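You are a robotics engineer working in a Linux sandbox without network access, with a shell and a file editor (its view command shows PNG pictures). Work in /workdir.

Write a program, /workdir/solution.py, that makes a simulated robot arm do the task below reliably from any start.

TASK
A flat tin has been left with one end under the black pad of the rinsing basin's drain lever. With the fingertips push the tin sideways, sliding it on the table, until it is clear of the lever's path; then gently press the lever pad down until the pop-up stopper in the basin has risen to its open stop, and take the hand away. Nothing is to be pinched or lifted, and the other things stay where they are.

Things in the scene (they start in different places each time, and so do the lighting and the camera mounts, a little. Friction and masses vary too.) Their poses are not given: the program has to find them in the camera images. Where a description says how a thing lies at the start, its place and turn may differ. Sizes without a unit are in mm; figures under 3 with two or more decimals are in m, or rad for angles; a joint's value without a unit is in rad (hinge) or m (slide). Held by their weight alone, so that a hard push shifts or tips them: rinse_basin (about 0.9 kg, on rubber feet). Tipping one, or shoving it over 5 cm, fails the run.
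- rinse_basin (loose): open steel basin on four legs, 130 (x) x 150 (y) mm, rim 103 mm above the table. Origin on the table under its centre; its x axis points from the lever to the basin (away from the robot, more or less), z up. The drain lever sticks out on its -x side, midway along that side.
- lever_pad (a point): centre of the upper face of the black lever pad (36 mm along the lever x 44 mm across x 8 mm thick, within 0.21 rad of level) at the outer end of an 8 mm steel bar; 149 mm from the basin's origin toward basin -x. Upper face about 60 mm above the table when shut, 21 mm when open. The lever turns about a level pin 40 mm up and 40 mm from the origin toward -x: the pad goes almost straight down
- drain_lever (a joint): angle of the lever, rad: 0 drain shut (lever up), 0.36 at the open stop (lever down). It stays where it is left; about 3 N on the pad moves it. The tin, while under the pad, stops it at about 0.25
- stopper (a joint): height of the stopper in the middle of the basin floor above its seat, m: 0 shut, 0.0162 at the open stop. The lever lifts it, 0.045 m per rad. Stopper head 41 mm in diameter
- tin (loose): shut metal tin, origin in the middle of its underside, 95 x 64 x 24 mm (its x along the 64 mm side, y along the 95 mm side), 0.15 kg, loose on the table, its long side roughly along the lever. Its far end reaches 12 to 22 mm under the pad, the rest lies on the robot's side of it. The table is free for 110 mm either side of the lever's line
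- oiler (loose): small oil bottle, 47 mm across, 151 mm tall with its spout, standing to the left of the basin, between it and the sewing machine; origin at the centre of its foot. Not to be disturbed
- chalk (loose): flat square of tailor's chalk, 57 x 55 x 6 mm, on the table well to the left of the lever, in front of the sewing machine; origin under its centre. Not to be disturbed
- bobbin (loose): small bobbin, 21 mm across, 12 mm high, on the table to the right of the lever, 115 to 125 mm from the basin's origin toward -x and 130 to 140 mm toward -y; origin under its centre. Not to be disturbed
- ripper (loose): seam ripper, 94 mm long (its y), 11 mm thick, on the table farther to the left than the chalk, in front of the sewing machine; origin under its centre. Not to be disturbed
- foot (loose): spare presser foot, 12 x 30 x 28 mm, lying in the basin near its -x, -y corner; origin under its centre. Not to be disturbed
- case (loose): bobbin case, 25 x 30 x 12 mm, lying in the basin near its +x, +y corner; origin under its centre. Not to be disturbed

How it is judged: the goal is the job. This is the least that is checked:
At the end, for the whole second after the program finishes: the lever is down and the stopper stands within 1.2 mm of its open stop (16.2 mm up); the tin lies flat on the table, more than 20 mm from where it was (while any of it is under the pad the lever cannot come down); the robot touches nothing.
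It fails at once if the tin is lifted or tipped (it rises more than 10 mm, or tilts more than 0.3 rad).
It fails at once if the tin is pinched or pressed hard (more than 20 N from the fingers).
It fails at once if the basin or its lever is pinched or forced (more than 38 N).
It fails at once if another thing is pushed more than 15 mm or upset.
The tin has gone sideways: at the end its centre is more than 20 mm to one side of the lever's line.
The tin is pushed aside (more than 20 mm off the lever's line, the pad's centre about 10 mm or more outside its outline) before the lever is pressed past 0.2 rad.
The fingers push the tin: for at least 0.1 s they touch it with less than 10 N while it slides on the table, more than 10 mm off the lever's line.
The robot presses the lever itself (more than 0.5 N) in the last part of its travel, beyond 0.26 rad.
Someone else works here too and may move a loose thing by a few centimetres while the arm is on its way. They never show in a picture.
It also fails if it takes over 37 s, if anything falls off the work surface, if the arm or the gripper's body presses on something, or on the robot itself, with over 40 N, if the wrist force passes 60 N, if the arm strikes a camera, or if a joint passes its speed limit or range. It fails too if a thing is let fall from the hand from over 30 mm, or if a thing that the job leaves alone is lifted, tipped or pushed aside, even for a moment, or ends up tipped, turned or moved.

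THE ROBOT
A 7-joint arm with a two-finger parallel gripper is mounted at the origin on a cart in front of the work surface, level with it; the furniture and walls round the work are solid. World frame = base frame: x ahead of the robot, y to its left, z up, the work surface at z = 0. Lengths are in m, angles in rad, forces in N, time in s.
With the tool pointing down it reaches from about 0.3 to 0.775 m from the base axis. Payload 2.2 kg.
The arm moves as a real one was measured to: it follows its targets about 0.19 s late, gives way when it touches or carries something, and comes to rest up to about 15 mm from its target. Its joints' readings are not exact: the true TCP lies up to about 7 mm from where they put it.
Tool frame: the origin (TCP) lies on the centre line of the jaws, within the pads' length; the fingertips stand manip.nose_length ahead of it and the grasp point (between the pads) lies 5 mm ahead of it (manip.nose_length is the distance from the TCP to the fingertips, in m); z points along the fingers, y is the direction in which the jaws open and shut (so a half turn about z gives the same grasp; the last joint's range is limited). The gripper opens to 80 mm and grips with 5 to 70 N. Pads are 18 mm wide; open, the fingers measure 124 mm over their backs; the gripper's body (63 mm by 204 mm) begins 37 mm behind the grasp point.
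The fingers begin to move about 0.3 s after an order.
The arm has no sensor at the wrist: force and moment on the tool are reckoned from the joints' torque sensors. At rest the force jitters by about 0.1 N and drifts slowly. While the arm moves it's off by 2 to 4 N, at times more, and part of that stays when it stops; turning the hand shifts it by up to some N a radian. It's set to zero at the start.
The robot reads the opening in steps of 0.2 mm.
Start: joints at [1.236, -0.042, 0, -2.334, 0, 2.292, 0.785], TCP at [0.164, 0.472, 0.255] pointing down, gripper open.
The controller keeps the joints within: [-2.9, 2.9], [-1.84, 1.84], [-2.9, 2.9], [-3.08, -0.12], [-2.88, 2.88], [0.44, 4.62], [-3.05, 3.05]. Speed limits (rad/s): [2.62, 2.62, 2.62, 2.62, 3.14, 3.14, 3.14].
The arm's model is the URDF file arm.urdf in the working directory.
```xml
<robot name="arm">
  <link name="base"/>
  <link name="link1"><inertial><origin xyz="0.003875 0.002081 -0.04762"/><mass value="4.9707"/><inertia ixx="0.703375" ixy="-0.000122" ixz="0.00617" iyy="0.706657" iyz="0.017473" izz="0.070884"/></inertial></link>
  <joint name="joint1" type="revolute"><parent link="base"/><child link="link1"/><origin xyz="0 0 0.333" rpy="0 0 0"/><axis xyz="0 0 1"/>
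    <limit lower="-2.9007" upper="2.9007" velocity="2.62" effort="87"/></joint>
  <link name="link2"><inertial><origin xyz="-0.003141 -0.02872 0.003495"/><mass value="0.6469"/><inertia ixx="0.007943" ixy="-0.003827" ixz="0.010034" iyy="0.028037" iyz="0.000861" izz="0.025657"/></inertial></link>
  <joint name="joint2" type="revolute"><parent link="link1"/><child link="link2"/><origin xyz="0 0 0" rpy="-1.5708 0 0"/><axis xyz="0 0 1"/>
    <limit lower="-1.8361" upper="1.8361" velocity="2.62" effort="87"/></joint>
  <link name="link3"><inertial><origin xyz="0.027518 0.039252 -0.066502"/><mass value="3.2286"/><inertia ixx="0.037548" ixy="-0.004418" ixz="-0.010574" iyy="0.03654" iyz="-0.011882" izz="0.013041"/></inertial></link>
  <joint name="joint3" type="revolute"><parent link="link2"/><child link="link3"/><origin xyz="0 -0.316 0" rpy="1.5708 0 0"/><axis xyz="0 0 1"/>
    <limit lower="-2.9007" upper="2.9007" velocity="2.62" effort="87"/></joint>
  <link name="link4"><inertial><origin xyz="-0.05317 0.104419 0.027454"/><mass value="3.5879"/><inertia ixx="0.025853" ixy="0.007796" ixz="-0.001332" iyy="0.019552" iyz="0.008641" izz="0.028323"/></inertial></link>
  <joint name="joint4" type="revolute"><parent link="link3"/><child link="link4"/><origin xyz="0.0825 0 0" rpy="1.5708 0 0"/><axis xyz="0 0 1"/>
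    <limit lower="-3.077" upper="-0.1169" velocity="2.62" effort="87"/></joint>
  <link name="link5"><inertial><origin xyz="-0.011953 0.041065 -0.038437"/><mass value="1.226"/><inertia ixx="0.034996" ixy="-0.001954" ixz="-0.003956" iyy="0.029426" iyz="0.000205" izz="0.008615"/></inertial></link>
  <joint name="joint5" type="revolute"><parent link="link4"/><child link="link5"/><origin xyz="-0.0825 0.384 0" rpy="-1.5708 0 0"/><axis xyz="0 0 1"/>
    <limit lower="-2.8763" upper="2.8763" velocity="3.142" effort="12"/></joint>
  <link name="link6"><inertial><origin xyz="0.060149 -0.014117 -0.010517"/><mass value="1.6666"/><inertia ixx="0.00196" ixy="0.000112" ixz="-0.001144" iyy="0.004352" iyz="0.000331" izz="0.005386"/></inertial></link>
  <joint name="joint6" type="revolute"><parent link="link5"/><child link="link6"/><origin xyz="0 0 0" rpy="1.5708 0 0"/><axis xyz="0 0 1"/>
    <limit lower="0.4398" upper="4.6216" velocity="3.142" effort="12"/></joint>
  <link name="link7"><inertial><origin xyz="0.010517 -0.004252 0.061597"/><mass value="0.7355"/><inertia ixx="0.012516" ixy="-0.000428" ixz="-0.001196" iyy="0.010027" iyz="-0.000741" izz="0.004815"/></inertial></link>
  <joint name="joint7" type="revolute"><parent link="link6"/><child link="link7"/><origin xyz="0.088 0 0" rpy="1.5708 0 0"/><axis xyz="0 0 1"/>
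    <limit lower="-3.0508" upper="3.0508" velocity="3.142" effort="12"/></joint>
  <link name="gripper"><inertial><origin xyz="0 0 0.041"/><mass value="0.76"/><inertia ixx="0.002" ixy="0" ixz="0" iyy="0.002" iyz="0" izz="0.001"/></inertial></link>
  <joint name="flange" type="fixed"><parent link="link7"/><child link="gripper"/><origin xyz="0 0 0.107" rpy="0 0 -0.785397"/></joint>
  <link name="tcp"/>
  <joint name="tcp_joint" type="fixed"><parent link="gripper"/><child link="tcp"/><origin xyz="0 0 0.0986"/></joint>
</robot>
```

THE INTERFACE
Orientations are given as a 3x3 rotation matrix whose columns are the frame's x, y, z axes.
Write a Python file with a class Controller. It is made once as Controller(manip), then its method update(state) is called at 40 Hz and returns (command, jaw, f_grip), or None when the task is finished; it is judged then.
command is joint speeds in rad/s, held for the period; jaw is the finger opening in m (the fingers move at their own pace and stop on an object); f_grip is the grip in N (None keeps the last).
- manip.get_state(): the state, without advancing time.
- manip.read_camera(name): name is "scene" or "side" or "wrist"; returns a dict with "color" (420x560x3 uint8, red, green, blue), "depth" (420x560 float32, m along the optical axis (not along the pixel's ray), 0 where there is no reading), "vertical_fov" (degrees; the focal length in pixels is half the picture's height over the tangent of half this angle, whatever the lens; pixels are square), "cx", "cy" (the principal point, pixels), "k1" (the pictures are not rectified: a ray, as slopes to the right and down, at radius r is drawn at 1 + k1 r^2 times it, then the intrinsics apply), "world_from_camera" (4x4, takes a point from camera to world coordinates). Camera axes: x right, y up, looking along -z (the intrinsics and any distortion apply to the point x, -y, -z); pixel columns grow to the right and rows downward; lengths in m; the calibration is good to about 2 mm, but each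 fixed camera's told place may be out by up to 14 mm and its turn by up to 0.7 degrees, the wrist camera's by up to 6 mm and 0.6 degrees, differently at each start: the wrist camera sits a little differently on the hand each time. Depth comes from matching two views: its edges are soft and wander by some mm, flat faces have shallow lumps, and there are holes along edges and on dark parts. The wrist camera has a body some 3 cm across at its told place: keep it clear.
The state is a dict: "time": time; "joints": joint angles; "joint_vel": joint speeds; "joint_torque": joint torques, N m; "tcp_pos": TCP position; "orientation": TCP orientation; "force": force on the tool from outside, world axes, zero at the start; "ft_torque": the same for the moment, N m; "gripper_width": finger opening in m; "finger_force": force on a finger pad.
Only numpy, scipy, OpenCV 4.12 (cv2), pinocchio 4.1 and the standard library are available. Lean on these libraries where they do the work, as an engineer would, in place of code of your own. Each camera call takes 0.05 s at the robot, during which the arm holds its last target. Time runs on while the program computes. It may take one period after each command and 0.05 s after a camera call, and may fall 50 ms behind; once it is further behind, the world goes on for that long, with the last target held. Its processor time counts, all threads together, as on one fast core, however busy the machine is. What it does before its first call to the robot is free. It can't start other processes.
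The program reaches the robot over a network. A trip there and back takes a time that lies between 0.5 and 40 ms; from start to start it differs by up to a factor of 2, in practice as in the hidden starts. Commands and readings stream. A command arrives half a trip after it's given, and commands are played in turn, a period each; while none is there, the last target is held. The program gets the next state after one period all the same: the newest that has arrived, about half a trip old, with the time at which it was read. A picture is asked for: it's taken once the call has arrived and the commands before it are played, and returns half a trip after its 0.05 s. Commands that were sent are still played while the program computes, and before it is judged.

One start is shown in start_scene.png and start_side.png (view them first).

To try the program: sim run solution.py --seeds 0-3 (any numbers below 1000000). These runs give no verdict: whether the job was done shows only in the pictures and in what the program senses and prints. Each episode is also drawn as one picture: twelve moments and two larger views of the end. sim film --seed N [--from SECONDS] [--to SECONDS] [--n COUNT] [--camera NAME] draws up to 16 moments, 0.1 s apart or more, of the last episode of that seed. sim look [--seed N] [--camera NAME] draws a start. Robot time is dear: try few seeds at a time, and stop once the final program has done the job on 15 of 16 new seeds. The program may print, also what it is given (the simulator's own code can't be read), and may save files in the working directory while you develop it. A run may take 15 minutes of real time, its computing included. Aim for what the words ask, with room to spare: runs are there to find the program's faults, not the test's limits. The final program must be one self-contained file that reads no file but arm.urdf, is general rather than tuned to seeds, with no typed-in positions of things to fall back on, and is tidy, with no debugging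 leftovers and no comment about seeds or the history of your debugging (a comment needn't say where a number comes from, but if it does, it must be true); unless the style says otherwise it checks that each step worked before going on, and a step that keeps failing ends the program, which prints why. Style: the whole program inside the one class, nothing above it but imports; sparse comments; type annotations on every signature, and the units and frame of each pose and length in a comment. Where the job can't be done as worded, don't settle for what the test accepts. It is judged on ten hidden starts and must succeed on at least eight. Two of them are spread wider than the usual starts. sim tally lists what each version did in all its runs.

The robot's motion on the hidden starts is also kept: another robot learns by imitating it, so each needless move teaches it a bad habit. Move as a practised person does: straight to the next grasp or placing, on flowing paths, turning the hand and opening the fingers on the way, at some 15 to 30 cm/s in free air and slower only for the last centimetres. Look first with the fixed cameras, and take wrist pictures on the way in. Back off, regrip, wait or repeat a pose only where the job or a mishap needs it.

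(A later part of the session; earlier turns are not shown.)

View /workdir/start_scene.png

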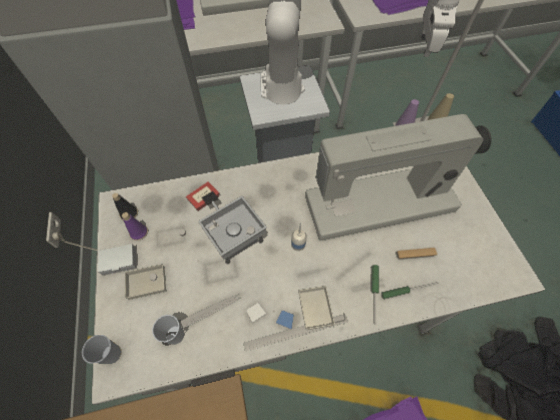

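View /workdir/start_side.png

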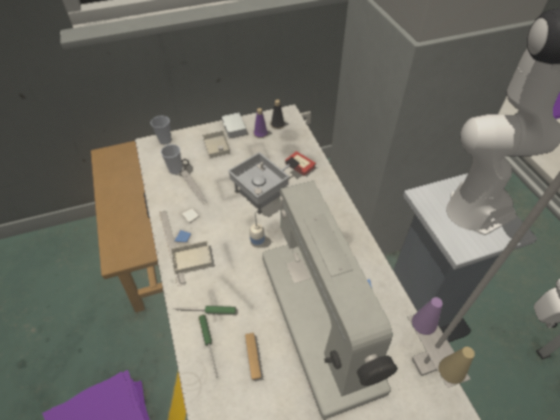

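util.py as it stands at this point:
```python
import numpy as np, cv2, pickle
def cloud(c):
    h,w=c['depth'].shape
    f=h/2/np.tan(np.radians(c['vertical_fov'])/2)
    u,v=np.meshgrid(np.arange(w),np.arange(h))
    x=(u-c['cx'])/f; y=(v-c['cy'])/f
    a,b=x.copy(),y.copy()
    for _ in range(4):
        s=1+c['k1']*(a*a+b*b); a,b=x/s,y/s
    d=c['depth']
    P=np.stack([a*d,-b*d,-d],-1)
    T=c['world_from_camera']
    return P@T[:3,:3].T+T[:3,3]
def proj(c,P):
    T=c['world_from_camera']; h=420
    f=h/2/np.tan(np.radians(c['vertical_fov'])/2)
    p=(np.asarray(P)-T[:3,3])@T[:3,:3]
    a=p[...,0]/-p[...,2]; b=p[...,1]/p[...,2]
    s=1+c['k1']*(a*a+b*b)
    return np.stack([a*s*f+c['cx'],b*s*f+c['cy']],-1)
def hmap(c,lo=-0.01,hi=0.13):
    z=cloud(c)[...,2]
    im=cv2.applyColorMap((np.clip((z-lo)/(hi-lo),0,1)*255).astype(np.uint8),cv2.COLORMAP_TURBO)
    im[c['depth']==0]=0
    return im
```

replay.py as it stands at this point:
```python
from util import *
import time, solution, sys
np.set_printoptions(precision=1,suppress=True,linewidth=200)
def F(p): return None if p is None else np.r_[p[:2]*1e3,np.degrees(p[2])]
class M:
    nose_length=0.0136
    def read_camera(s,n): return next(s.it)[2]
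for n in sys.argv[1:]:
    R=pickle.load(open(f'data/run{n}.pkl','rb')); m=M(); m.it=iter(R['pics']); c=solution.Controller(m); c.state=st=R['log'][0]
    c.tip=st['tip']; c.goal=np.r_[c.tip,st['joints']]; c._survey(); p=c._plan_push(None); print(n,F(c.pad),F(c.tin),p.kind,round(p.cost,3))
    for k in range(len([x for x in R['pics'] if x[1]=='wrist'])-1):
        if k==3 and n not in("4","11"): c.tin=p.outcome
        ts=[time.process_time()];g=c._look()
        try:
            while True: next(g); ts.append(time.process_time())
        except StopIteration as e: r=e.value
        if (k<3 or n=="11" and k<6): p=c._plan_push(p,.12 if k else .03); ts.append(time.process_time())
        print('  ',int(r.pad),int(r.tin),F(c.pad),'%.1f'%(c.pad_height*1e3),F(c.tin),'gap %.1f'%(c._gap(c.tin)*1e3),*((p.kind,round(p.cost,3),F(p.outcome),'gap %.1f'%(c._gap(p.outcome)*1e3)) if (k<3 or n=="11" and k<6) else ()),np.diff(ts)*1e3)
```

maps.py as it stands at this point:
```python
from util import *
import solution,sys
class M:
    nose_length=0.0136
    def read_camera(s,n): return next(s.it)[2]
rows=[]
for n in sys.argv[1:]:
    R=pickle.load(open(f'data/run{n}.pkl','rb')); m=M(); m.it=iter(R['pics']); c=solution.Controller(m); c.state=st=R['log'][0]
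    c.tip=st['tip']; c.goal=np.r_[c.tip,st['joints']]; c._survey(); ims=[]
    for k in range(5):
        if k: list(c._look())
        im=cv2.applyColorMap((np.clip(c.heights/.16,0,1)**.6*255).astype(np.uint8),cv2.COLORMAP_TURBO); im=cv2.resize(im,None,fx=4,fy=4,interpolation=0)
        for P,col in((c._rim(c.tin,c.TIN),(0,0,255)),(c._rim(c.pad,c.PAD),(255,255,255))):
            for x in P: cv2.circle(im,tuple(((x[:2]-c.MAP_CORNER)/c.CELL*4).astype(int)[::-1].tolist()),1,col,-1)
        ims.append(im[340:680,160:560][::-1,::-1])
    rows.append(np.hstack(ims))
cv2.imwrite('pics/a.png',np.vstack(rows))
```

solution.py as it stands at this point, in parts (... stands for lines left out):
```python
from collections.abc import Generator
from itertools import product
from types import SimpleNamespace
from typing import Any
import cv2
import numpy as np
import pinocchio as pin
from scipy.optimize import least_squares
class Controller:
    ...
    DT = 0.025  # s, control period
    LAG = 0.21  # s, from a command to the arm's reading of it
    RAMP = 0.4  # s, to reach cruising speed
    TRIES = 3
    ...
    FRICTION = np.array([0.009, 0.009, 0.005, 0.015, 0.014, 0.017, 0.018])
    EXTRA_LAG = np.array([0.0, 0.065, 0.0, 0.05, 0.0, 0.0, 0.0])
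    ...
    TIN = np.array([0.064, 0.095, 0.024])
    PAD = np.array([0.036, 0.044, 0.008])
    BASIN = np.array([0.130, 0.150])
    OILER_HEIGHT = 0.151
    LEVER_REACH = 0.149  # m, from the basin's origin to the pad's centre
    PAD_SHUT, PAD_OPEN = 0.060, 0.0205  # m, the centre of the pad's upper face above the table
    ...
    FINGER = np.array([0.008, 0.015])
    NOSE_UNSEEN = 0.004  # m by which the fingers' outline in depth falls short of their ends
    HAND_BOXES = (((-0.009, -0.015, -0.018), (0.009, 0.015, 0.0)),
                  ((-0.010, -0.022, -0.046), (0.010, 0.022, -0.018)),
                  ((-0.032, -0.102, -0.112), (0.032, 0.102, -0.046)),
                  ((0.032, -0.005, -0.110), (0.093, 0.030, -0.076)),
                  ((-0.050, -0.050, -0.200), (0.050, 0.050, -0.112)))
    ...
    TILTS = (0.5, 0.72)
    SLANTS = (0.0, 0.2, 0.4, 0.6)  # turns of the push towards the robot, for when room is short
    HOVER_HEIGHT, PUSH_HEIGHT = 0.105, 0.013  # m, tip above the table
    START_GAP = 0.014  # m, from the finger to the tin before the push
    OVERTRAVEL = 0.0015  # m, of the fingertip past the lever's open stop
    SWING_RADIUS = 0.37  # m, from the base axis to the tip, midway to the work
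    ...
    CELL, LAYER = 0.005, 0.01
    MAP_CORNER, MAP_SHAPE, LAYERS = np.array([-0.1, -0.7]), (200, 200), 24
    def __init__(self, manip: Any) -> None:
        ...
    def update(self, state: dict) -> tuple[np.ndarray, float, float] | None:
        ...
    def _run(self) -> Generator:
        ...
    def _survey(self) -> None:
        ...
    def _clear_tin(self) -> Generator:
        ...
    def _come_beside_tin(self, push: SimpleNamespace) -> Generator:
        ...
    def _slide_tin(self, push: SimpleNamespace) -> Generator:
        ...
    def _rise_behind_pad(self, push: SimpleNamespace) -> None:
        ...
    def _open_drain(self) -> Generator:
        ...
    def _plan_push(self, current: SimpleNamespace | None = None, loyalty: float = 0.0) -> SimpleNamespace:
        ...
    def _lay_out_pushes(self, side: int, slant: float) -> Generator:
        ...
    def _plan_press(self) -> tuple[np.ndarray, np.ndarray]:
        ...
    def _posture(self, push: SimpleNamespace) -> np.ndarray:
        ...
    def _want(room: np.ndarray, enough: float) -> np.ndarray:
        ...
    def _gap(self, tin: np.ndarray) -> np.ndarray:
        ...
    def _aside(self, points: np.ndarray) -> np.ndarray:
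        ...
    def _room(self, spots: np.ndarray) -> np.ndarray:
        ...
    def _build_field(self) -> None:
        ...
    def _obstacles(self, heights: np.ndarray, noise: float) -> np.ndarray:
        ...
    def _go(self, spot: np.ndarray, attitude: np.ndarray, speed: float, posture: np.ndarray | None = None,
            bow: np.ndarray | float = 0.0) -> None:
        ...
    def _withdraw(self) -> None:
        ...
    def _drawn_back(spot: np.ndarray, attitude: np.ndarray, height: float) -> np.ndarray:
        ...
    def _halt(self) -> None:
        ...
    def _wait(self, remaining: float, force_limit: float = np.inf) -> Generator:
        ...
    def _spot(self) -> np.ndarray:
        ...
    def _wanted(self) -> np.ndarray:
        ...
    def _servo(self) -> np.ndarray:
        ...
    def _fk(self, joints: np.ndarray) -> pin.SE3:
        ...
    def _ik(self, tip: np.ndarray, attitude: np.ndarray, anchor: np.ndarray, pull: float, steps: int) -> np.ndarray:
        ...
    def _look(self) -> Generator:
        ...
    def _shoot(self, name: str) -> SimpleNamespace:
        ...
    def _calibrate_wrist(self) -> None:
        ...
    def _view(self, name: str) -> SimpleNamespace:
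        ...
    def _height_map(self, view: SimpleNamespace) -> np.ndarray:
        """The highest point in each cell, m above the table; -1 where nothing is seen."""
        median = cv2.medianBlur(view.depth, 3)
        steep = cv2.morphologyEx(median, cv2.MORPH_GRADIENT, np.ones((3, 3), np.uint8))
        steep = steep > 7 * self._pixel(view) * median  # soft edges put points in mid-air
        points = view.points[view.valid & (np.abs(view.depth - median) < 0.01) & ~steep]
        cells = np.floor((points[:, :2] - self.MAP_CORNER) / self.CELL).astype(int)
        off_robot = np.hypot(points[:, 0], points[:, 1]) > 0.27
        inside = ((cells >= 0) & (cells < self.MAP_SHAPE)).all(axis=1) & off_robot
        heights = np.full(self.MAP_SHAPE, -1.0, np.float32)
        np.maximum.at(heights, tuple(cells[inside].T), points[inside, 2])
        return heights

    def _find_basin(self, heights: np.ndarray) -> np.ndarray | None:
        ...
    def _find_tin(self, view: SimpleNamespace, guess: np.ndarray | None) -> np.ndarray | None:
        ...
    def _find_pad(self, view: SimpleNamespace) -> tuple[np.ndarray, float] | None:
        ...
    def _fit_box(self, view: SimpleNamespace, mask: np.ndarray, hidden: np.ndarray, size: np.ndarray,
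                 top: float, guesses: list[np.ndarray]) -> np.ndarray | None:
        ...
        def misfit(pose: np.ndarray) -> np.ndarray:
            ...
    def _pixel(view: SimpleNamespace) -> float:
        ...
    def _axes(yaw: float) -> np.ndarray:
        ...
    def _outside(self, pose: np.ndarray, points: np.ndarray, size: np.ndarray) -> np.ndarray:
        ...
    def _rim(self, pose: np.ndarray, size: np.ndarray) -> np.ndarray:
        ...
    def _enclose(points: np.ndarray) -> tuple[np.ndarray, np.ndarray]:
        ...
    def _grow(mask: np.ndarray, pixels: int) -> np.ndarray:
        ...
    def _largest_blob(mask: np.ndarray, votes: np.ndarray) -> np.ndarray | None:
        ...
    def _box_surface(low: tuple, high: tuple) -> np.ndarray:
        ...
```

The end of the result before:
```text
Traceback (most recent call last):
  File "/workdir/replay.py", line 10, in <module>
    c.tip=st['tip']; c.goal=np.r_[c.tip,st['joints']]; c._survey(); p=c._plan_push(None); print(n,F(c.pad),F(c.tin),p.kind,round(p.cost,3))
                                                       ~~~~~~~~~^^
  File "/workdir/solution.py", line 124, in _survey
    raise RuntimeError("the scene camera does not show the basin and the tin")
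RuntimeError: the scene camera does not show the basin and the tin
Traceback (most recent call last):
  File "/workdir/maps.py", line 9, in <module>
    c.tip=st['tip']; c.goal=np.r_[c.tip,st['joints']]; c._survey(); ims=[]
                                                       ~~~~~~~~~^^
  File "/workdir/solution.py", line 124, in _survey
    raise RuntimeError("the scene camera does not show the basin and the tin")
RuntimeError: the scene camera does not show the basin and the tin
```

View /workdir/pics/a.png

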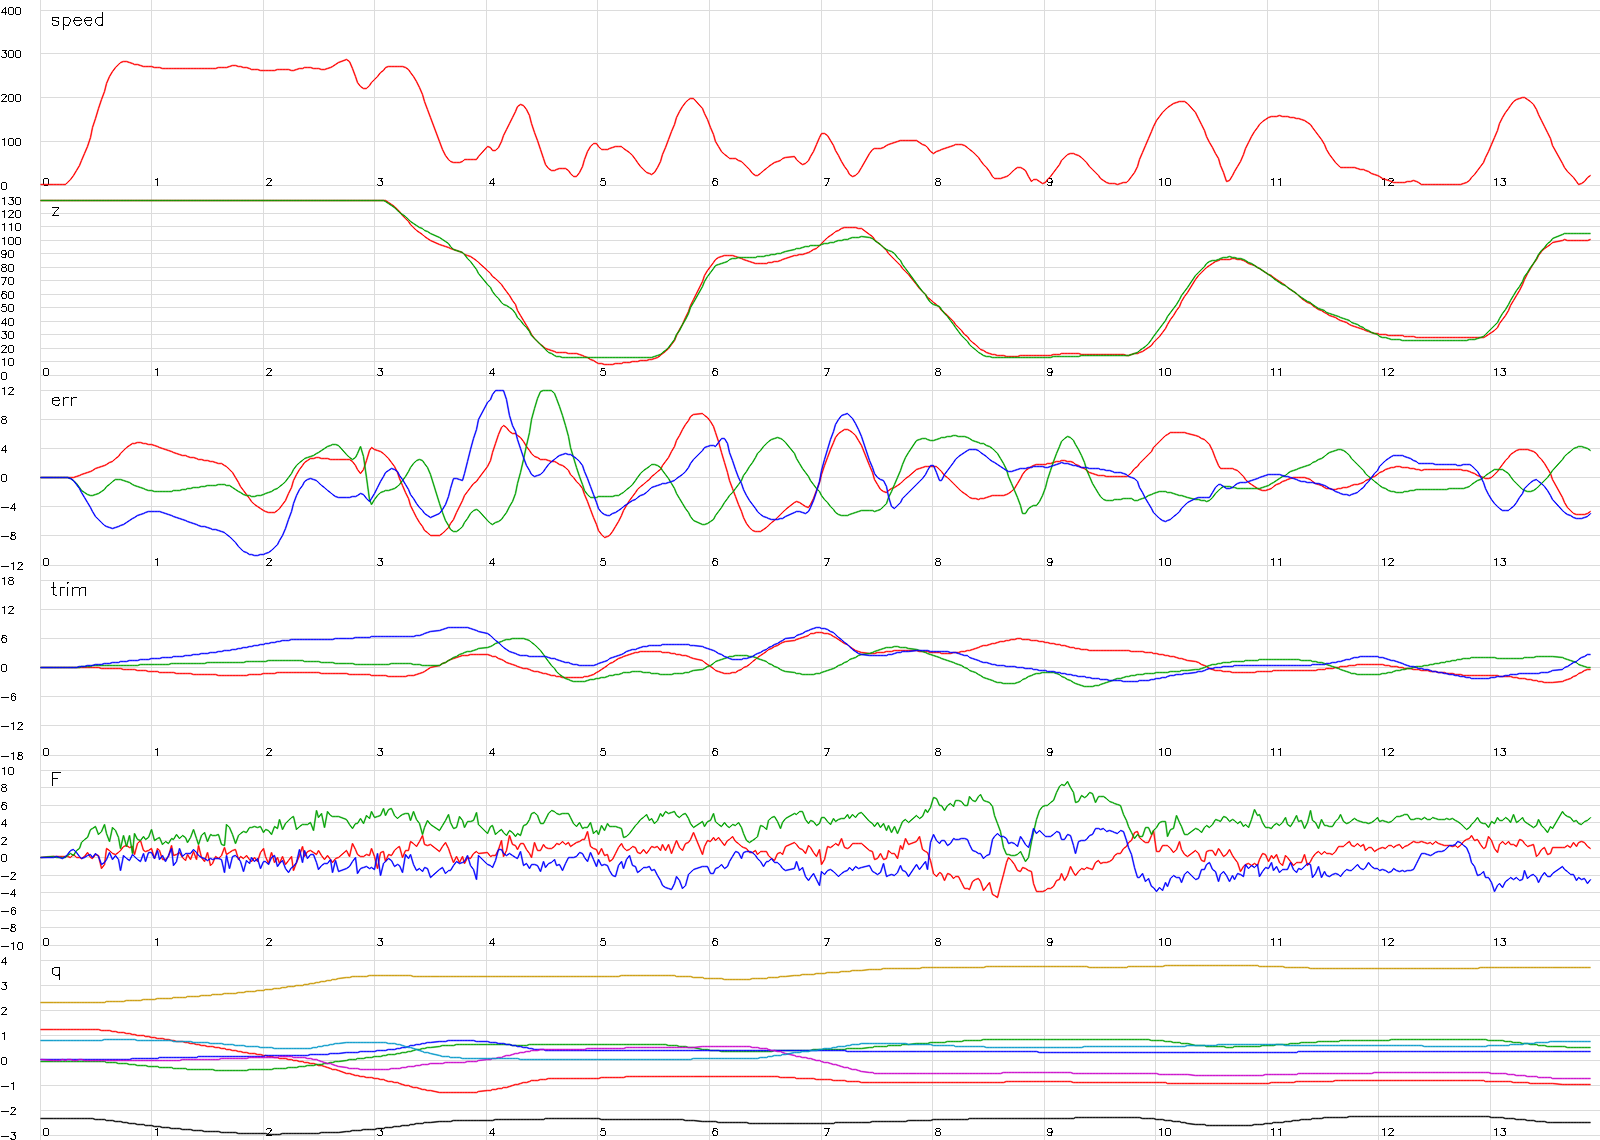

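```bash
cd /workdir; sed -i 's/steep > 7 \* self._pixel(view) \* median/steep > 0.036 * median/' solution.py
cat > bas.py <<'E'
from util import *
import solution,glob
from scipy.optimize import least_squares as ls
class M:
    nose_length=0.0136
    def read_camera(s,n): return s.c
rec=[]
def spy(*a,**k):
    r=ls(*a,**k); rec.append(r); return r
solution.least_squares=spy
fs=[(f,pickle.load(open(f,'rb'))) for f in sorted(glob.glob('data/s?.pkl')+glob.glob('data/run*.pkl'))]
for f,d in fs:
    m=M(); m.c=d['scene'] if 'scene' in d else d['pics'][1][2]; c=solution.Controller(m); rec.clear()
    v=c._view('scene'); b=c._find_basin(c._height_map(v)); e=sorted(round(float(np.abs(r.fun).mean()*1e3),1) for r in rec)
    c.pad=b-np.r_[.149*c._axes(b[2])[:,0],0]; t=c._find_tin(v,None)
    print(f,e,'tin res %.1f n %d'%(np.percentile(np.abs(rec[-1].fun),70)*1e3,len(rec[-1].fun)),t is not None)
E
python3 bas.py;  python3 replay.py 1 2 4 11 12 22; python3 maps.py 4 11 22 1
```

View /workdir/pics/a.png

```text
data/run0.pkl [2.9, 2.9, 2.9] tin res 1.9 n 67 True
data/run1.pkl [3.3, 3.3, 3.3] tin res 1.6 n 71 True
data/run11.pkl [2.5, 2.5, 8.3] tin res 2.0 n 67 True
data/run12.pkl [2.7, 2.7, 8.0] tin res 2.2 n 67 True
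data/run2.pkl [3.0, 3.0, 3.0] tin res 1.5 n 74 True
data/run22.pkl [2.4, 2.4, 7.8] tin res 1.4 n 63 True
data/run3.pkl [2.7, 2.7, 2.7] tin res 1.8 n 68 True
data/run4.pkl [2.4, 2.4, 7.4] tin res 1.8 n 70 True
data/s0.pkl [2.1, 2.1, 2.1] tin res 1.9 n 71 True
data/s1.pkl [3.6, 3.6, 3.7] tin res 1.6 n 71 True
data/s2.pkl [3.0, 3.1, 3.1] tin res 1.5 n 73 True
data/s3.pkl [3.1, 3.1, 3.1] tin res 1.8 n 69 True
data/s4.pkl [2.8, 2.8, 7.9] tin res 1.7 n 71 True
data/s5.pkl [2.8, 2.8, 2.8] tin res 1.2 n 75 True
1 [ 541.9 -212.6    6.4] [ 489.2 -213.     8.7] (1, 0.0, 0.72) 0.08
   1 1 [ 539.9 -212.3   12.5] 59.1 [ 489.3 -211.4    8.3] gap -1.1 (1, 0.0, 0.72) 0.088 [ 503.4 -308.4    8.3] gap 18.0 [16.  13.7  6.2]
   1 1 [ 536.3 -211.     8. ] 59.3 [ 486.4 -208.5    8.6] gap -1.2 (1, 0.0, 0.72) 0.079 [ 499.6 -305.6    8. ] gap 19.1 [13.  14.   6.3]
   1 1 [ 536.1 -210.2    7.1] 59.2 [ 486.1 -207.3    8.5] gap -1.5 (1, 0.0, 0.72) 0.079 [ 497.  -304.7    7.1] gap 19.4 [17.3 14.1  6.4]
   1 1 [ 537.4 -209.8    7.7] 59.2 [ 485.1 -129.2   -1.8] gap 12.7 [21.3 15.1]
   1 1 [ 538.5 -215.6   10. ] 21.1 [ 482.6 -133.3   -2.7] gap 15.4 [18.7 16.7]
   1 1 [ 539.1 -215.5   10.3] 21.3 [ 483.3 -133.6   -2.9] gap 14.9 [13.8 16.1]
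2 [ 519.4 -206.7   -8.3] [ 470.5 -205.8  -15.6] (-1, 0.0, 0.5) 0.068
   1 1 [ 524.5 -213.5   -6.4] 57.0 [ 478.1 -214.4  -12.9] gap -6.5 (-1, 0.0, 0.5) 0.065 [ 483.1 -120.7   -6.4] gap 18.1 [13.5 15.2  7.4]
   1 1 [ 524.7 -213.    -8.5] 56.7 [ 477.8 -212.5  -14.2] gap -5.7 (-1, 0.0, 0.5) 0.065 [ 487.  -119.    -8.5] gap 17.8 [13.7 16.9  6.9]
   1 1 [ 524.4 -213.5   -7.4] 56.8 [ 477.4 -210.5  -14.7] gap -5.5 (-1, 0.0, 0.5) 0.065 [ 482.9 -120.8   -7.4] gap 17.1 [14.  15.3  6.6]
   1 1 [ 525.2 -209.1   -7.7] 56.9 [ 465.4 -118.4   -2. ] gap 16.9 [18.4 14.3]
   1 1 [ 527.3 -211.1   -7.8] 21.7 [ 464.7 -121.8   -3. ] gap 20.2 [16.4 15.2]
   1 1 [ 527.8 -211.2   -8.7] 21.8 [ 464.8 -122.2   -2.6] gap 20.9 [15.3 14.4]
4 [ 557.  -186.5  -31.1] [ 516.7 -153.2  -25.4] (-1, 0.2, 0.5) 0.276
   1 1 [ 562.3 -178.8  -29.3] 57.2 [ 525.7 -149.6  -24.1] gap -5.8 (-1, 0.2, 0.5) 0.46 [ 534.9 -112.7  -21.1] gap -0.2 [22.3 18.8  7. ]
   1 1 [ 561.1 -181.9  -31.2] 57.2 [ 522.8 -148.7  -24.6] gap -3.3 (-1, 0.2, 0.5) 0.338 [ 533.9 -112.3  -22.3] gap 2.4 [14.6 16.5  6.7]
   1 1 [ 561.3 -182.7  -31. ] 57.1 [ 521.6 -149.4  -26.3] gap -1.2 (-1, 0.2, 0.5) 0.264 [ 530.7 -116.6  -23.4] gap 4.3 [15.9 14.3  7.7]
   1 1 [ 562.1 -183.7  -32.4] 57.2 [ 533.9 -117.8  -21.7] gap 0.9 [19.5 14.1]
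   1 1 [ 561.9 -182.5  -33.2] 57.3 [ 533.1 -119.2  -22.5] gap 0.5 [13.3 13.9]
   1 1 [ 560.1 -180.9  -31.4] 57.3 [ 531.2 -118.4  -22.2] gap 0.1 [12.  14.1]
   1 1 [ 560.  -180.2  -30.2] 57.3 [ 531.1 -118.2  -22. ] gap -0.3 [14.9 13.8]
   1 1 [ 564.  -195.7  -25.7] 21.7 [ 531.5 -115.5  -22. ] gap 11.0 [15.  14.7]
   1 1 [ 563.4 -196.3  -25.1] 21.7 [ 530.9 -115.9  -21.5] gap 10.7 [14.2 13.8]
   1 1 [ 563.4 -196.1  -26. ] 21.8 [ 530.9 -115.6  -21.5] gap 10.9 [13.9 14.1]
11 [ 450.  -350.   -39.7] [ 411.1 -329.4  -31.5] (-1, 0.0, 0.5) 0.113
   0 1 [ 452.2 -346.   -39.7] 60.0 [ 413.4 -325.4  -34. ] gap -7.4 (-1, 0.0, 0.5) 0.09 [ 468.2 -244.2  -34. ] gap 20.4 [16.1 14.1  8. ]
   0 1 [ 452.6 -342.6  -39.7] 60.0 [ 413.8 -322.1  -34.1] gap -7.4 (-1, 0.0, 0.5) 0.09 [ 468.7 -240.9  -34.1] gap 20.4 [12.7 14.7  7.9]
   1 1 [ 454.1 -342.5  -42.5] 60.0 [ 414.5 -317.7  -30.9] gap -5.7 (-1, 0.0, 0.5) 0.079 [ 462.7 -237.   -30.9] gap 19.2 [13.3 15.1  7.2]
   1 1 [ 453.6 -345.6  -42.3] 60.2 [ 413.6 -322.1  -34. ] gap -5.3 (-1, 0.0, 0.5) 0.074 [ 466.2 -244.2  -34. ] gap 17.3 [13.6 14.9  7.3]
   1 1 [ 453.9 -344.2  -43. ] 60.2 [ 416.1 -318.6  -33.9] gap -6.4 (-1, 0.0, 0.5) 0.08 [ 468.5 -240.6  -33.9] gap 19.4 [13.1 13.6  7.5]
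   1 1 [ 455.9 -341.8  -42.8] 60.1 [ 414.3 -321.1  -34.7] gap -5.9 (-1, 0.0, 0.5) 0.077 [ 470.  -240.5  -34.7] gap 17.7 [13.8 14.7  6.8]
   1 1 [ 454.8 -340.9  -42.4] 60.5 [ 426.4 -252.8  -25.1] gap 17.7 [19.6 15.1]
   1 1 [ 454.9 -341.8  -40.3] 21.6 [ 432.7 -235.   -24.5] gap 24.3 [18.2 14.5]
   1 1 [ 455.3 -342.2  -40.9] 21.8 [ 433.7 -236.   -24.1] gap 23.6 [13.8 14.8]
12 [ 500.  -227.1  -30.8] [ 454.3 -200.5  -21.9] (-1, 0.0, 0.5) 0.063
   1 1 [ 502.7 -229.5  -27.7] 58.5 [ 460.5 -204.5  -22.9] gap -2.9 (-1, 0.0, 0.5) 0.063 [ 494.1 -125.3  -22.9] gap 20.3 [15.5 14.5  6.8]
   1 1 [ 501.7 -230.1  -30. ] 58.5 [ 460.6 -200.4  -22.8] gap -2.3 (-1, 0.0, 0.5) 0.062 [ 492.4 -124.9  -22.8] gap 19.8 [13.4 15.5  7. ]
   1 1 [ 503.5 -227.2  -26.8] 58.4 [ 461.4 -199.   -23.2] gap -1.1 (-1, 0.0, 0.5) 0.062 [ 493.7 -123.6  -23.2] gap 19.7 [18.4 14.1  7.3]
   1 1 [ 502.9 -231.1  -30. ] 58.5 [ 497.  -125.   -26.4] gap 20.7 [17.9 14.1]
   1 1 [ 505.4 -232.4  -28.9] 21.7 [ 495.  -124.4  -26.8] gap 21.0 [15.3 14.7]
   1 1 [ 505.3 -232.3  -29.1] 21.6 [ 489.  -138.1  -27.9] gap 9.0 [16.8 14.9]
22 [ 551.3 -332.5   33.5] [ 511.2 -351.7   27.4] (1, 0.0, 0.5) 0.078
   0 0 [ 551.3 -332.5   33.5] 60.0 [ 511.2 -351.7   27.4] gap -7.1 (1, 0.0, 0.5) 0.078 [ 554.4 -435.2   27.4] gap 19.4 [ 5.8 14.5  7.4]
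   1 1 [ 561.9 -344.4   36.9] 58.0 [ 523.1 -365.2   27.8] gap -7.9 (1, 0.0, 0.5) 0.106 [ 567.  -448.3   27.8] gap 19.7 [13.3 16.1  6.6]
   1 1 [ 561.4 -344.9   37.3] 58.0 [ 522.4 -364.8   28.3] gap -7.5 (1, 0.0, 0.5) 0.117 [ 567.  -447.6   28.3] gap 18.7 [14.4 14.4  6.9]
   1 1 [ 559.3 -345.3   35.2] 58.1 [ 570.3 -446.7   35.6] gap 19.4 [14.6 14.3]
   1 1 [ 561.2 -344.2   36.3] 21.6 [ 570.8 -447.    35.5] gap 19.2 [12.7 14. ]
   1 1 [ 561.4 -344.3   35.5] 21.6 [ 571.2 -447.6   35.4] gap 20.4 [13.5 14.2]
```

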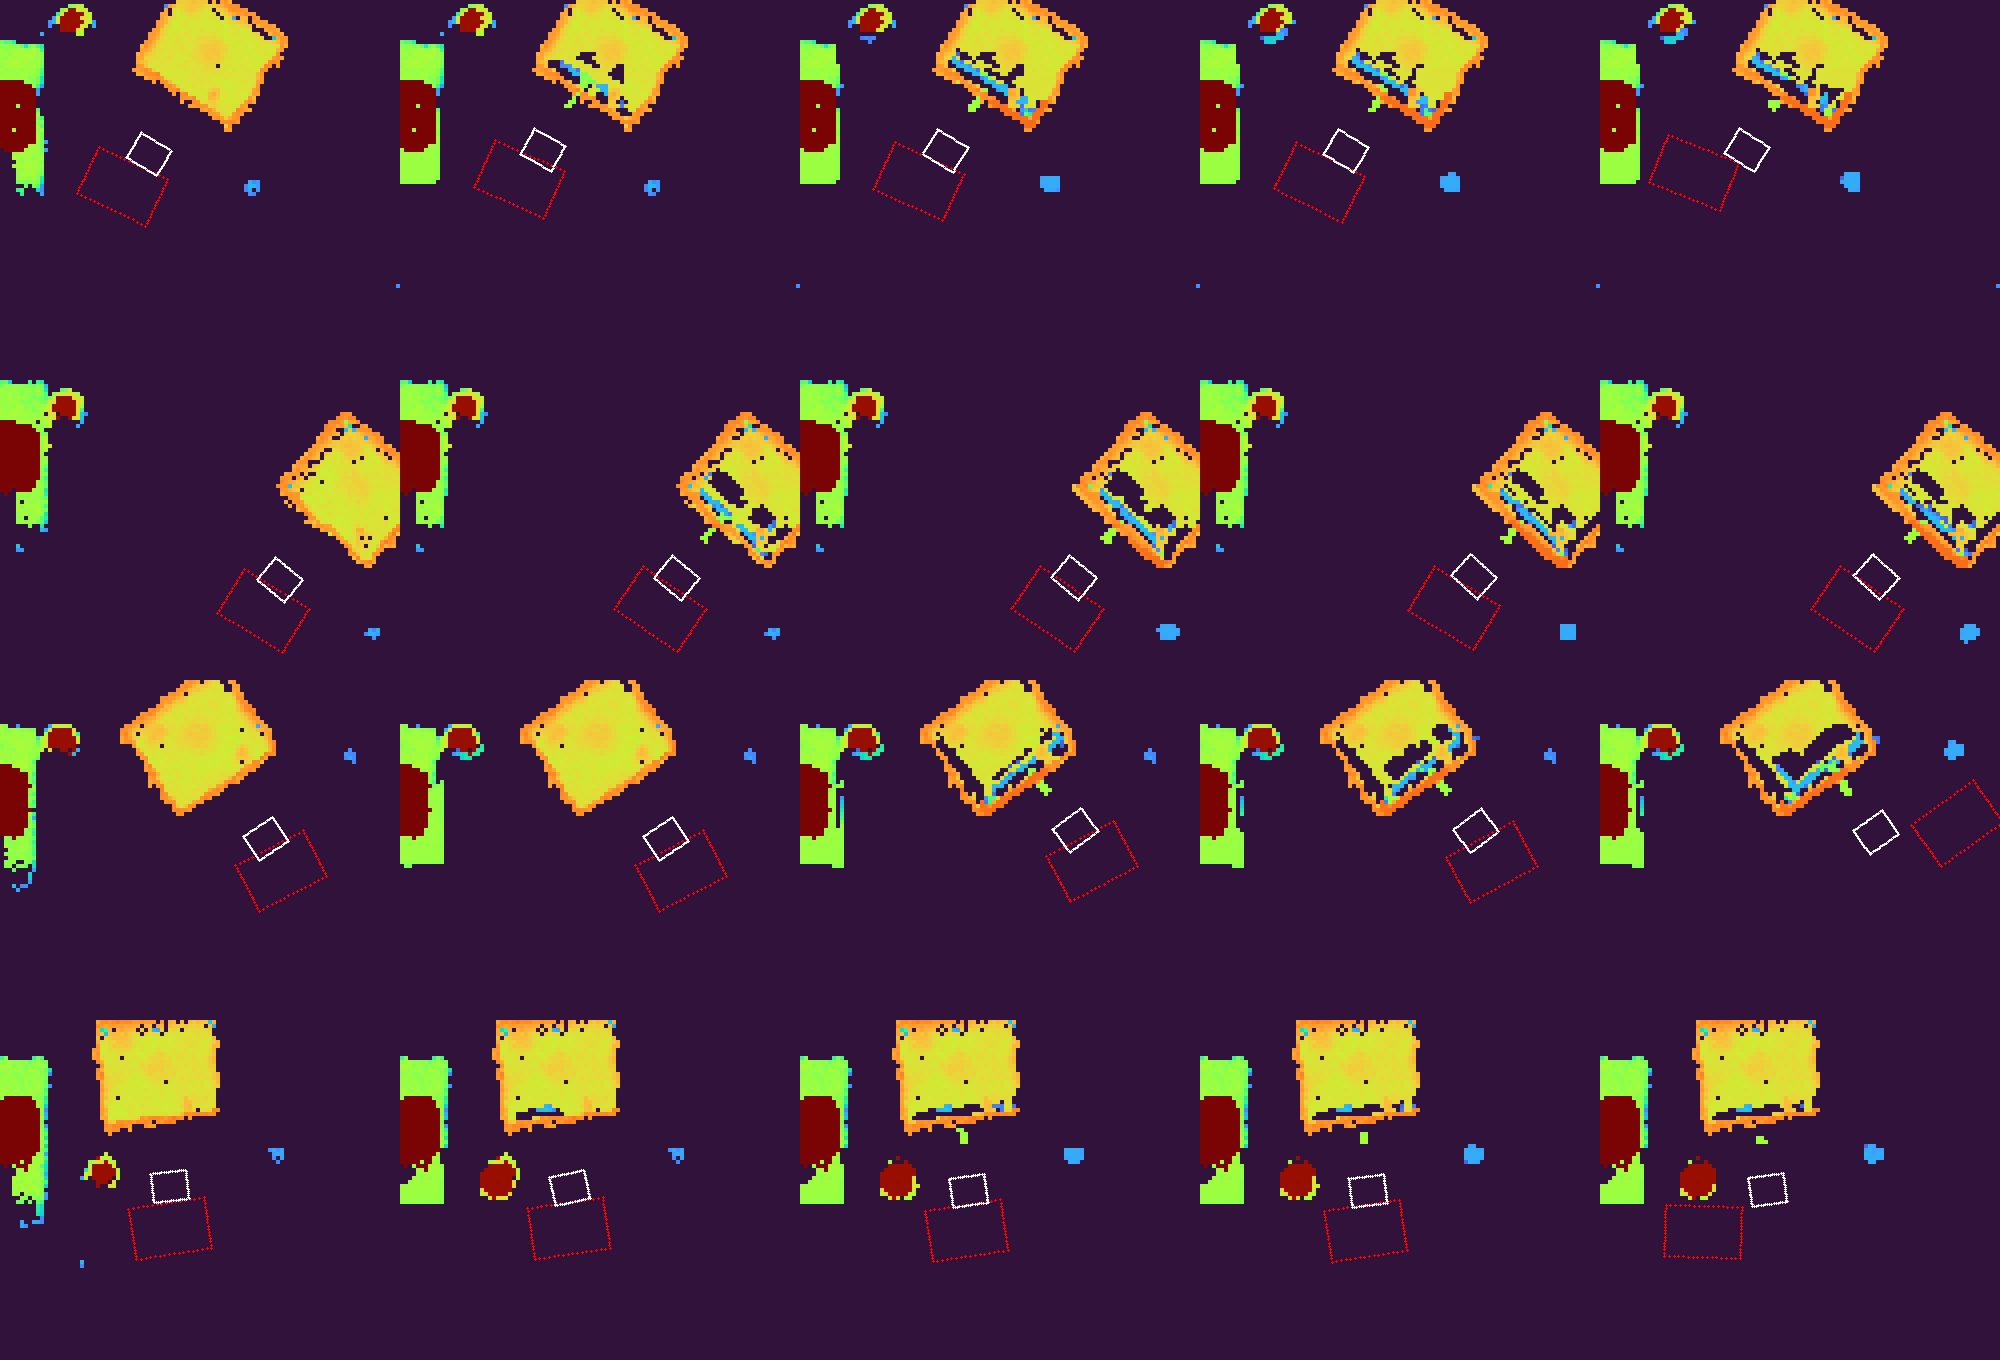

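```bash
cd /workdir; cat > dbg.py <<'E'
from util import *
import solution
np.set_printoptions(precision=1,suppress=True,linewidth=200)
def F(p): return np.r_[p[:2]*1e3,np.degrees(p[2])]
class M:
    nose_length=0.0136
    def read_camera(s,n): return next(s.it)[2]
ims=[]
class C(solution.Controller):
    show=False
    def _fit_box(s,v,mask,hid,size,top,g):
        r=super()._fit_box(v,mask,hid,size,top,g)
        if size is s.TIN and s.show:
            im=v.color[...,::-1].astype(np.uint8).copy(); im[mask,1]=150; im[hid,0]=220
            lid=v.eye[:2]+v.rays[...,:2]/v.rays[...,2:]*(.024-v.eye[2]); im[np.abs(s._outside(r,lid,size))<.0007]=255
            ims.append(cv2.resize(im,None,fx=3,fy=3,interpolation=0)); print([F(x) for x in g],F(r))
        return r
    def _want(s,r,e): s.w[e]=r; return super()._want(r,e)
for n,kk in(('11',6),('12',5),('4',-1)):
    R=pickle.load(open(f'data/run{n}.pkl','rb')); m=M(); m.it=iter(R['pics']); c=C(m); c.w={}; c.state=st=R['log'][0]
    c.tip=st['tip']; c.goal=np.r_[c.tip,st['joints']]; c._survey()
    for k in range(len([x for x in R['pics'] if x[1]=='wrist'])-1):
        c.show=k==kk; list(c._look())
        if n=='4' and k==1:
            for sl in c.SLANTS:
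              for p in c._lay_out_pushes(-1,sl):
                print(p.kind,'%.2f'%p.cost,F(p.outcome),np.array([c.w[.035],c.w[.011],c._gap(p.outcome),c._aside(p.outcome),c._room(np.c_[c._rim(p.outcome,c.TIN),np.zeros(64)]),np.linalg.norm(p.end-p.start)])*1e3)
cv2.imwrite('pics/a.png',np.hstack(ims))
E
python3 dbg.py
```

View /workdir/pics/a.png

```text
[array([ 414.3, -321.1,  -34.7]), array([ 443.4, -252. ,  -34.7])] [ 426.4 -252.8  -25.1]
[array([ 495. , -124.4,  -26.8]), array([ 492.9, -135. ,  -26.8])] [ 489.  -138.1  -27.9]
(-1, 0.0, 0.5) 0.39 [ 537.  -117.8  -24.6] [19.1 12.4 -1.4 42.4 14.3 48. ]
(-1, 0.0, 0.72) 0.39 [ 537.  -117.8  -24.6] [20.5 11.9 -1.4 42.4 14.3 48. ]
(-1, 0.2, 0.5) 0.34 [ 533.9 -112.3  -22.3] [21.2  9.7  2.4 45.4  9.5 52. ]
(-1, 0.2, 0.72) 0.36 [ 533.9 -112.3  -22.3] [18.5  9.2  2.4 45.4  9.5 52. ]
(-1, 0.4, 0.5) 0.45 [ 521.6 -110.6  -16.9] [28.   2.3  9.9 40.6 13.7 52. ]
(-1, 0.4, 0.72) 0.48 [ 521.6 -110.6  -16.9] [30.1  1.8  9.9 40.6 13.7 52. ]
(-1, 0.6, 0.5) 0.61 [ 507.1 -109.2  -10.1] [34.2  0.  18.8 34.2 14.3 56. ]
(-1, 0.6, 0.72) 0.62 [ 507.1 -109.2  -10.1] [39.   0.  18.8 34.2 14.3 56. ]
```

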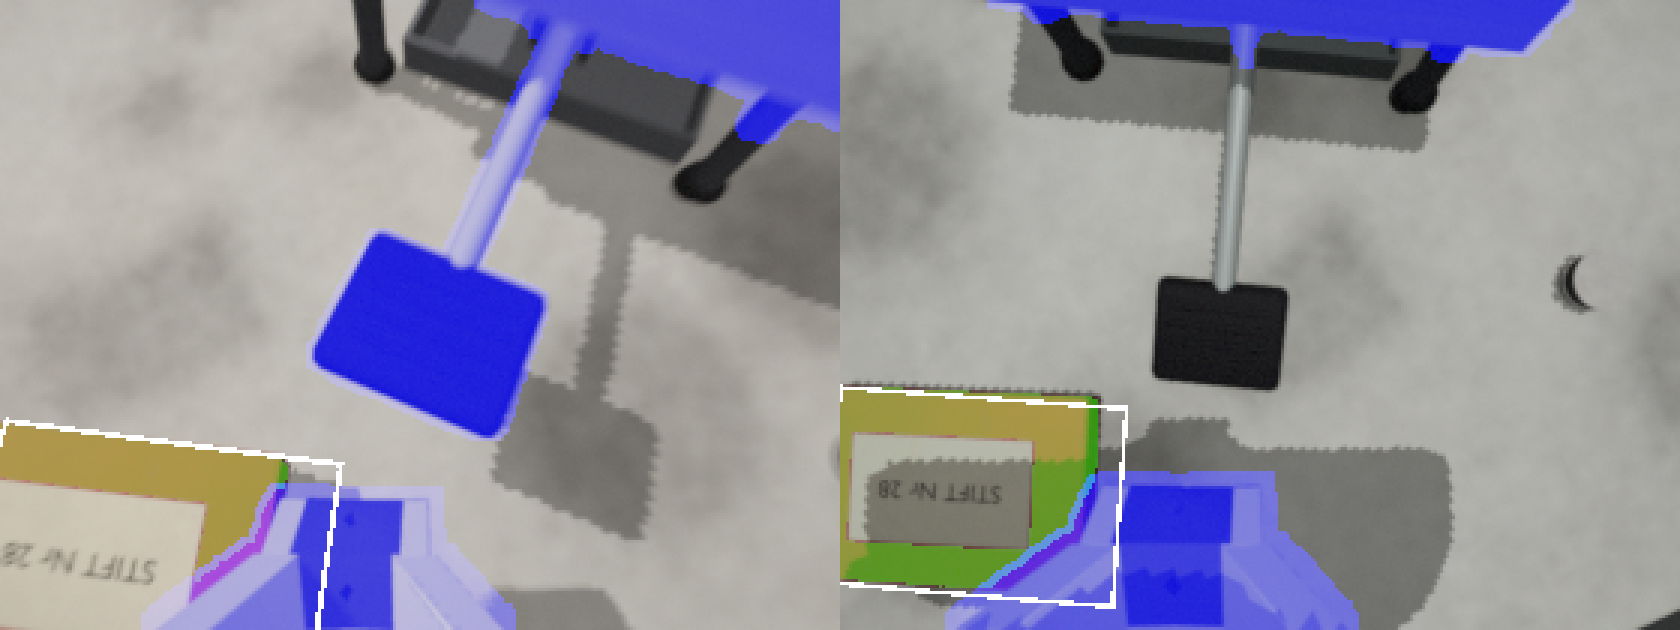

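```bash
cd /workdir; cat >> dbg.py <<'E'
from scipy.optimize import least_squares as ls
def spy(f,x,**k):
    r=ls(f,x,**k)
    if c.show and len(r.fun)>100: print(F(x),F(r.x),r.cost*1e6,r.status,r.nfev,'\n',f(x)*1e3,'\n',r.fun*1e3)
    return r
solution.least_squares=spy
R=pickle.load(open(f'data/run12.pkl','rb')); m=M(); m.it=iter(R['pics']); c=C(m); c.w={}; c.state=st=R['log'][0]
c.tip=st['tip']; c.goal=np.r_[c.tip,st['joints']]; c._survey()
for k in range(6): c.show=k==5; list(c._look())
E
python3 dbg.py | tail -n +11
```

```text
[ 505.3 -231.3  -28.9] [ 505.3 -232.3  -29.1] 41.945164222698615 3 6 
 [-1.3 -1.3 -1.2 -1.1 -1.  -0.9 -0.8 -0.8 -0.7 -0.6 -0.5 -0.4 -0.3 -0.3 -0.2 -0.1 -0.   0.1 -1.3 -0.4 -0.3 -0.2 -0.2 -0.1  0.  -1.4 -0.9 -0.8 -0.7 -0.6 -0.5 -0.5 -0.4 -0.3 -0.2 -1.5 -1.1 -1.  -0.9
 -1.6 -0.1 -1.7 -0.  -1.8  0.1 -0.9  0.2 -0.9  0.2 -1.   0.3 -1.1  0.4 -1.2  0.5 -1.3  0.6 -1.4  0.7 -1.5  0.7 -1.6  0.8 -1.7  0.9 -1.7  1.  -1.8  0.1 -1.9  0.2 -2.   0.3 -1.1  0.3 -1.2  0.4 -1.3
  0.5 -1.4  0.6 -1.5  0.7 -1.6  0.8 -1.6 -0.1 -1.7 -0.1 -1.8  0.  -1.9  0.1 -2.   0.2 -2.  -2.1 -2.2  0.3 -1.3 -1.4 -1.5 -1.6 -1.7 -1.8 -0.6 -0.9 -0.9 -1.  -1.1 -1.2 -1.3 -1.4 -1.5 -1.5 -1.6 -0.5
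 -0.7 -0.8 -0.9 -1.  -1.1 -1.2 -1.2 -1.3 -1.4 -1.5 -0.5 -0.6 -0.7 -0.8 -0.9 -0.9 -1.  -1.1 -1.2 -1.3 -1.4 -1.4  0.   0.   0. ] 
 [-1.2 -1.8 -1.7 -1.6 -1.5 -1.4 -1.4 -1.3 -1.2 -1.1 -1.  -0.9 -0.8 -0.7 -0.7 -0.6 -0.5 -0.4 -0.3 -0.9 -0.8 -0.7 -0.6 -0.5 -0.4 -0.4 -1.3 -1.2 -1.1 -1.  -1.  -0.9 -0.8 -0.7 -0.6 -0.5 -1.5 -1.4 -1.3
 -0.6 -1.1 -0.7 -1.  -0.8 -0.9  0.1 -0.8 -0.  -0.7 -0.1 -0.6 -0.2 -0.5 -0.3 -0.4 -0.4 -0.4 -0.5 -0.3 -0.6 -0.2 -0.7 -0.1 -0.8 -0.  -0.8  0.1 -0.9 -0.8 -1.  -0.7 -1.1 -0.6 -0.2 -0.6 -0.3 -0.5 -0.4
 -0.4 -0.5 -0.3 -0.6 -0.2 -0.7 -0.1 -0.8 -1.  -0.9 -0.9 -1.  -0.8 -1.1 -0.8 -1.2 -0.7 -1.5 -1.6 -1.7 -0.6 -0.8 -0.9 -1.  -1.1 -1.2 -1.2 -1.5 -0.4 -0.4 -0.5 -0.6 -0.7 -0.8 -0.9 -1.  -1.1 -1.2 -1.4
 -0.3 -0.4 -0.5 -0.5 -0.6 -0.7 -0.8 -0.9 -1.  -1.1 -1.3 -0.2 -0.3 -0.4 -0.5 -0.5 -0.6 -0.7 -0.8 -0.9 -1.  -1.1 -0.  -0.  -0. ]
[ 495.  -124.4  -26.8] [ 495.6 -124.7  -26.5] 39.75232914583708 3 5 
 [ 0.2  0.  -1.2 -1.1 -1.  -0.8 -0.7 -0.6 -0.5 -0.3 -0.2 -0.1  0.   0.1  0.3  0.4  0.  -0.5 -0.4 -0.3 -0.2 -0.   0.1  0.2  0.3  0.4  0.6  0.7  0.  -0.3 -0.1 -0.   0.1  0.2  0.3  0.5  0.6  0.7  0.8
 -0.2 -0.1  0.   0.1  0.2  0.   0.   0.   0.   0.   0.   0.   0.   0.   0.   0.   0.   0.   0.   0.   0.   0.   0.   0.   0.   0.   0.   0.   0.   0.   0.   0.   0.   0.   0.   0.   0.   0.   0.
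  0.   0.   0.   0.   0.   0.   0.   0.   0.   0.   0.   0.   0.   0.   0.   0.   0.   0.   0.   0.   0.   0.   0.   0.   0.   0.   0.   0.   0.  -3.3  0.  -2.5 -2.6 -2.7 -2.9 -3.  -2.1 -2.2 -2.4
 -2.5 -2.6 -2.8 -2.9  0.  -2.1 -2.2 -2.3 -2.5 -2.6 -2.7 -2.8 -3.  -3.1 -3.2  0.   0.   0.   0.   0. ] 
 [ 0.  -0.1 -1.6 -1.5 -1.4 -1.3 -1.2 -1.1 -0.9 -0.8 -0.7 -0.6 -0.5 -0.4 -0.3 -0.2  0.  -1.1 -1.  -0.9 -0.8 -0.7 -0.6 -0.4 -0.3 -0.2 -0.1 -0.   0.  -1.  -0.8 -0.7 -0.6 -0.5 -0.4 -0.3 -0.2 -0.1  0.
 -1.  -0.9 -0.8 -0.7 -0.6  0.   0.   0.   0.   0.   0.   0.   0.   0.   0.   0.   0.   0.   0.   0.   0.   0.   0.   0.   0.   0.   0.   0.   0.   0.   0.   0.   0.   0.   0.   0.   0.   0.   0.
  0.   0.   0.   0.   0.   0.   0.   0.   0.   0.   0.   0.   0.   0.   0.   0.   0.   0.   0.   0.   0.   0.   0.   0.   0.   0.   0.   0.   0.  -2.8  0.  -1.9 -2.1 -2.2 -2.3 -2.5 -1.5 -1.7 -1.8
 -1.9 -2.  -2.2 -2.3  0.  -1.4 -1.6 -1.7 -1.8 -1.9 -2.  -2.2 -2.3 -2.4 -2.5  0.   0.   0.  -0.   0. ]
[ 492.9 -135.   -26.8] [ 489.  -138.1  -27.9] 32.551027699738206 1 10 
 [ 0.  -0.9 -0.8 -2.4 -2.3 -2.1 -2.  -3.2 -3.4 -3.3 -3.2 -3.  -2.9 -2.8 -2.7 -2.6  0.  -3.5 -3.4 -3.2 -3.1 -3.  -2.9 -2.8 -2.6 -2.5 -2.4 -2.3  0.  -3.2 -3.1 -3.  -2.8 -2.7 -2.6 -2.5 -2.4 -2.3 -2.1
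 -3.2 -3.1 -2.9 -2.8 -2.7  0.   0.   0.   0.   0.   0.   0.   0.   0.   0.   0.   0.   0.   0.   0.   0.   0.   0.   0.   0.   0.   0.   0.   0.   0.   0.   0.   0.   0.   0.   0.   0.   0.   0.
  0.   0.   0.   0.   0.   0.   0.   0.   0.   0.   0.   0.   0.   0.   0.   0.   0.   0.   0.   0.   0.   0.   0.   0.   0.   0.   0.   0.   0.  -0.3  0.   0.5  0.4  0.2  0.1 -0.1  0.9  0.7  0.6
  0.4  0.3  0.2  0.   0.   0.9  0.8  0.6  0.5  0.4  0.2  0.1 -0.  -0.2 -0.3  0.   0.  -0.  -0.2  0. ] 
 [ 0.2  0.3  0.5  0.6  0.4 -0.9 -0.7 -0.6 -0.4 -2.  -1.9 -1.7 -1.5 -1.4 -1.2 -1.   0.1 -1.9 -1.7 -1.6 -1.4 -1.2 -1.1 -0.9 -0.8 -0.6 -0.4 -0.3  0.  -1.1 -1.  -0.8 -0.6 -0.5 -0.3 -0.2  0.   0.2  0.3
 -0.7 -0.5 -0.4 -0.2 -0.1  0.   0.   0.   0.   0.   0.   0.   0.   0.   0.   0.   0.   0.   0.   0.   0.   0.   0.   0.   0.   0.   0.   0.   0.   0.   0.   0.   0.   0.   0.   0.   0.   0.   0.
  0.   0.   0.   0.   0.   0.   0.   0.   0.   0.   0.   0.   0.   0.   0.   0.   0.   0.   0.   0.   0.   0.   0.   0.   0.   0.   0.   0.   0.  -1.7  0.  -0.9 -1.  -1.2 -1.4 -1.6 -0.7 -0.9 -1.
 -1.2 -1.4 -1.5 -1.7  0.  -0.9 -1.1 -1.3 -1.4 -1.6 -1.8 -1.9 -2.1 -2.3 -2.4  0.   0.  -0.1 -0.3 -0. ]
[array([ 495. , -124.4,  -26.8]), array([ 492.9, -135. ,  -26.8])] [ 489.  -138.1  -27.9]
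```

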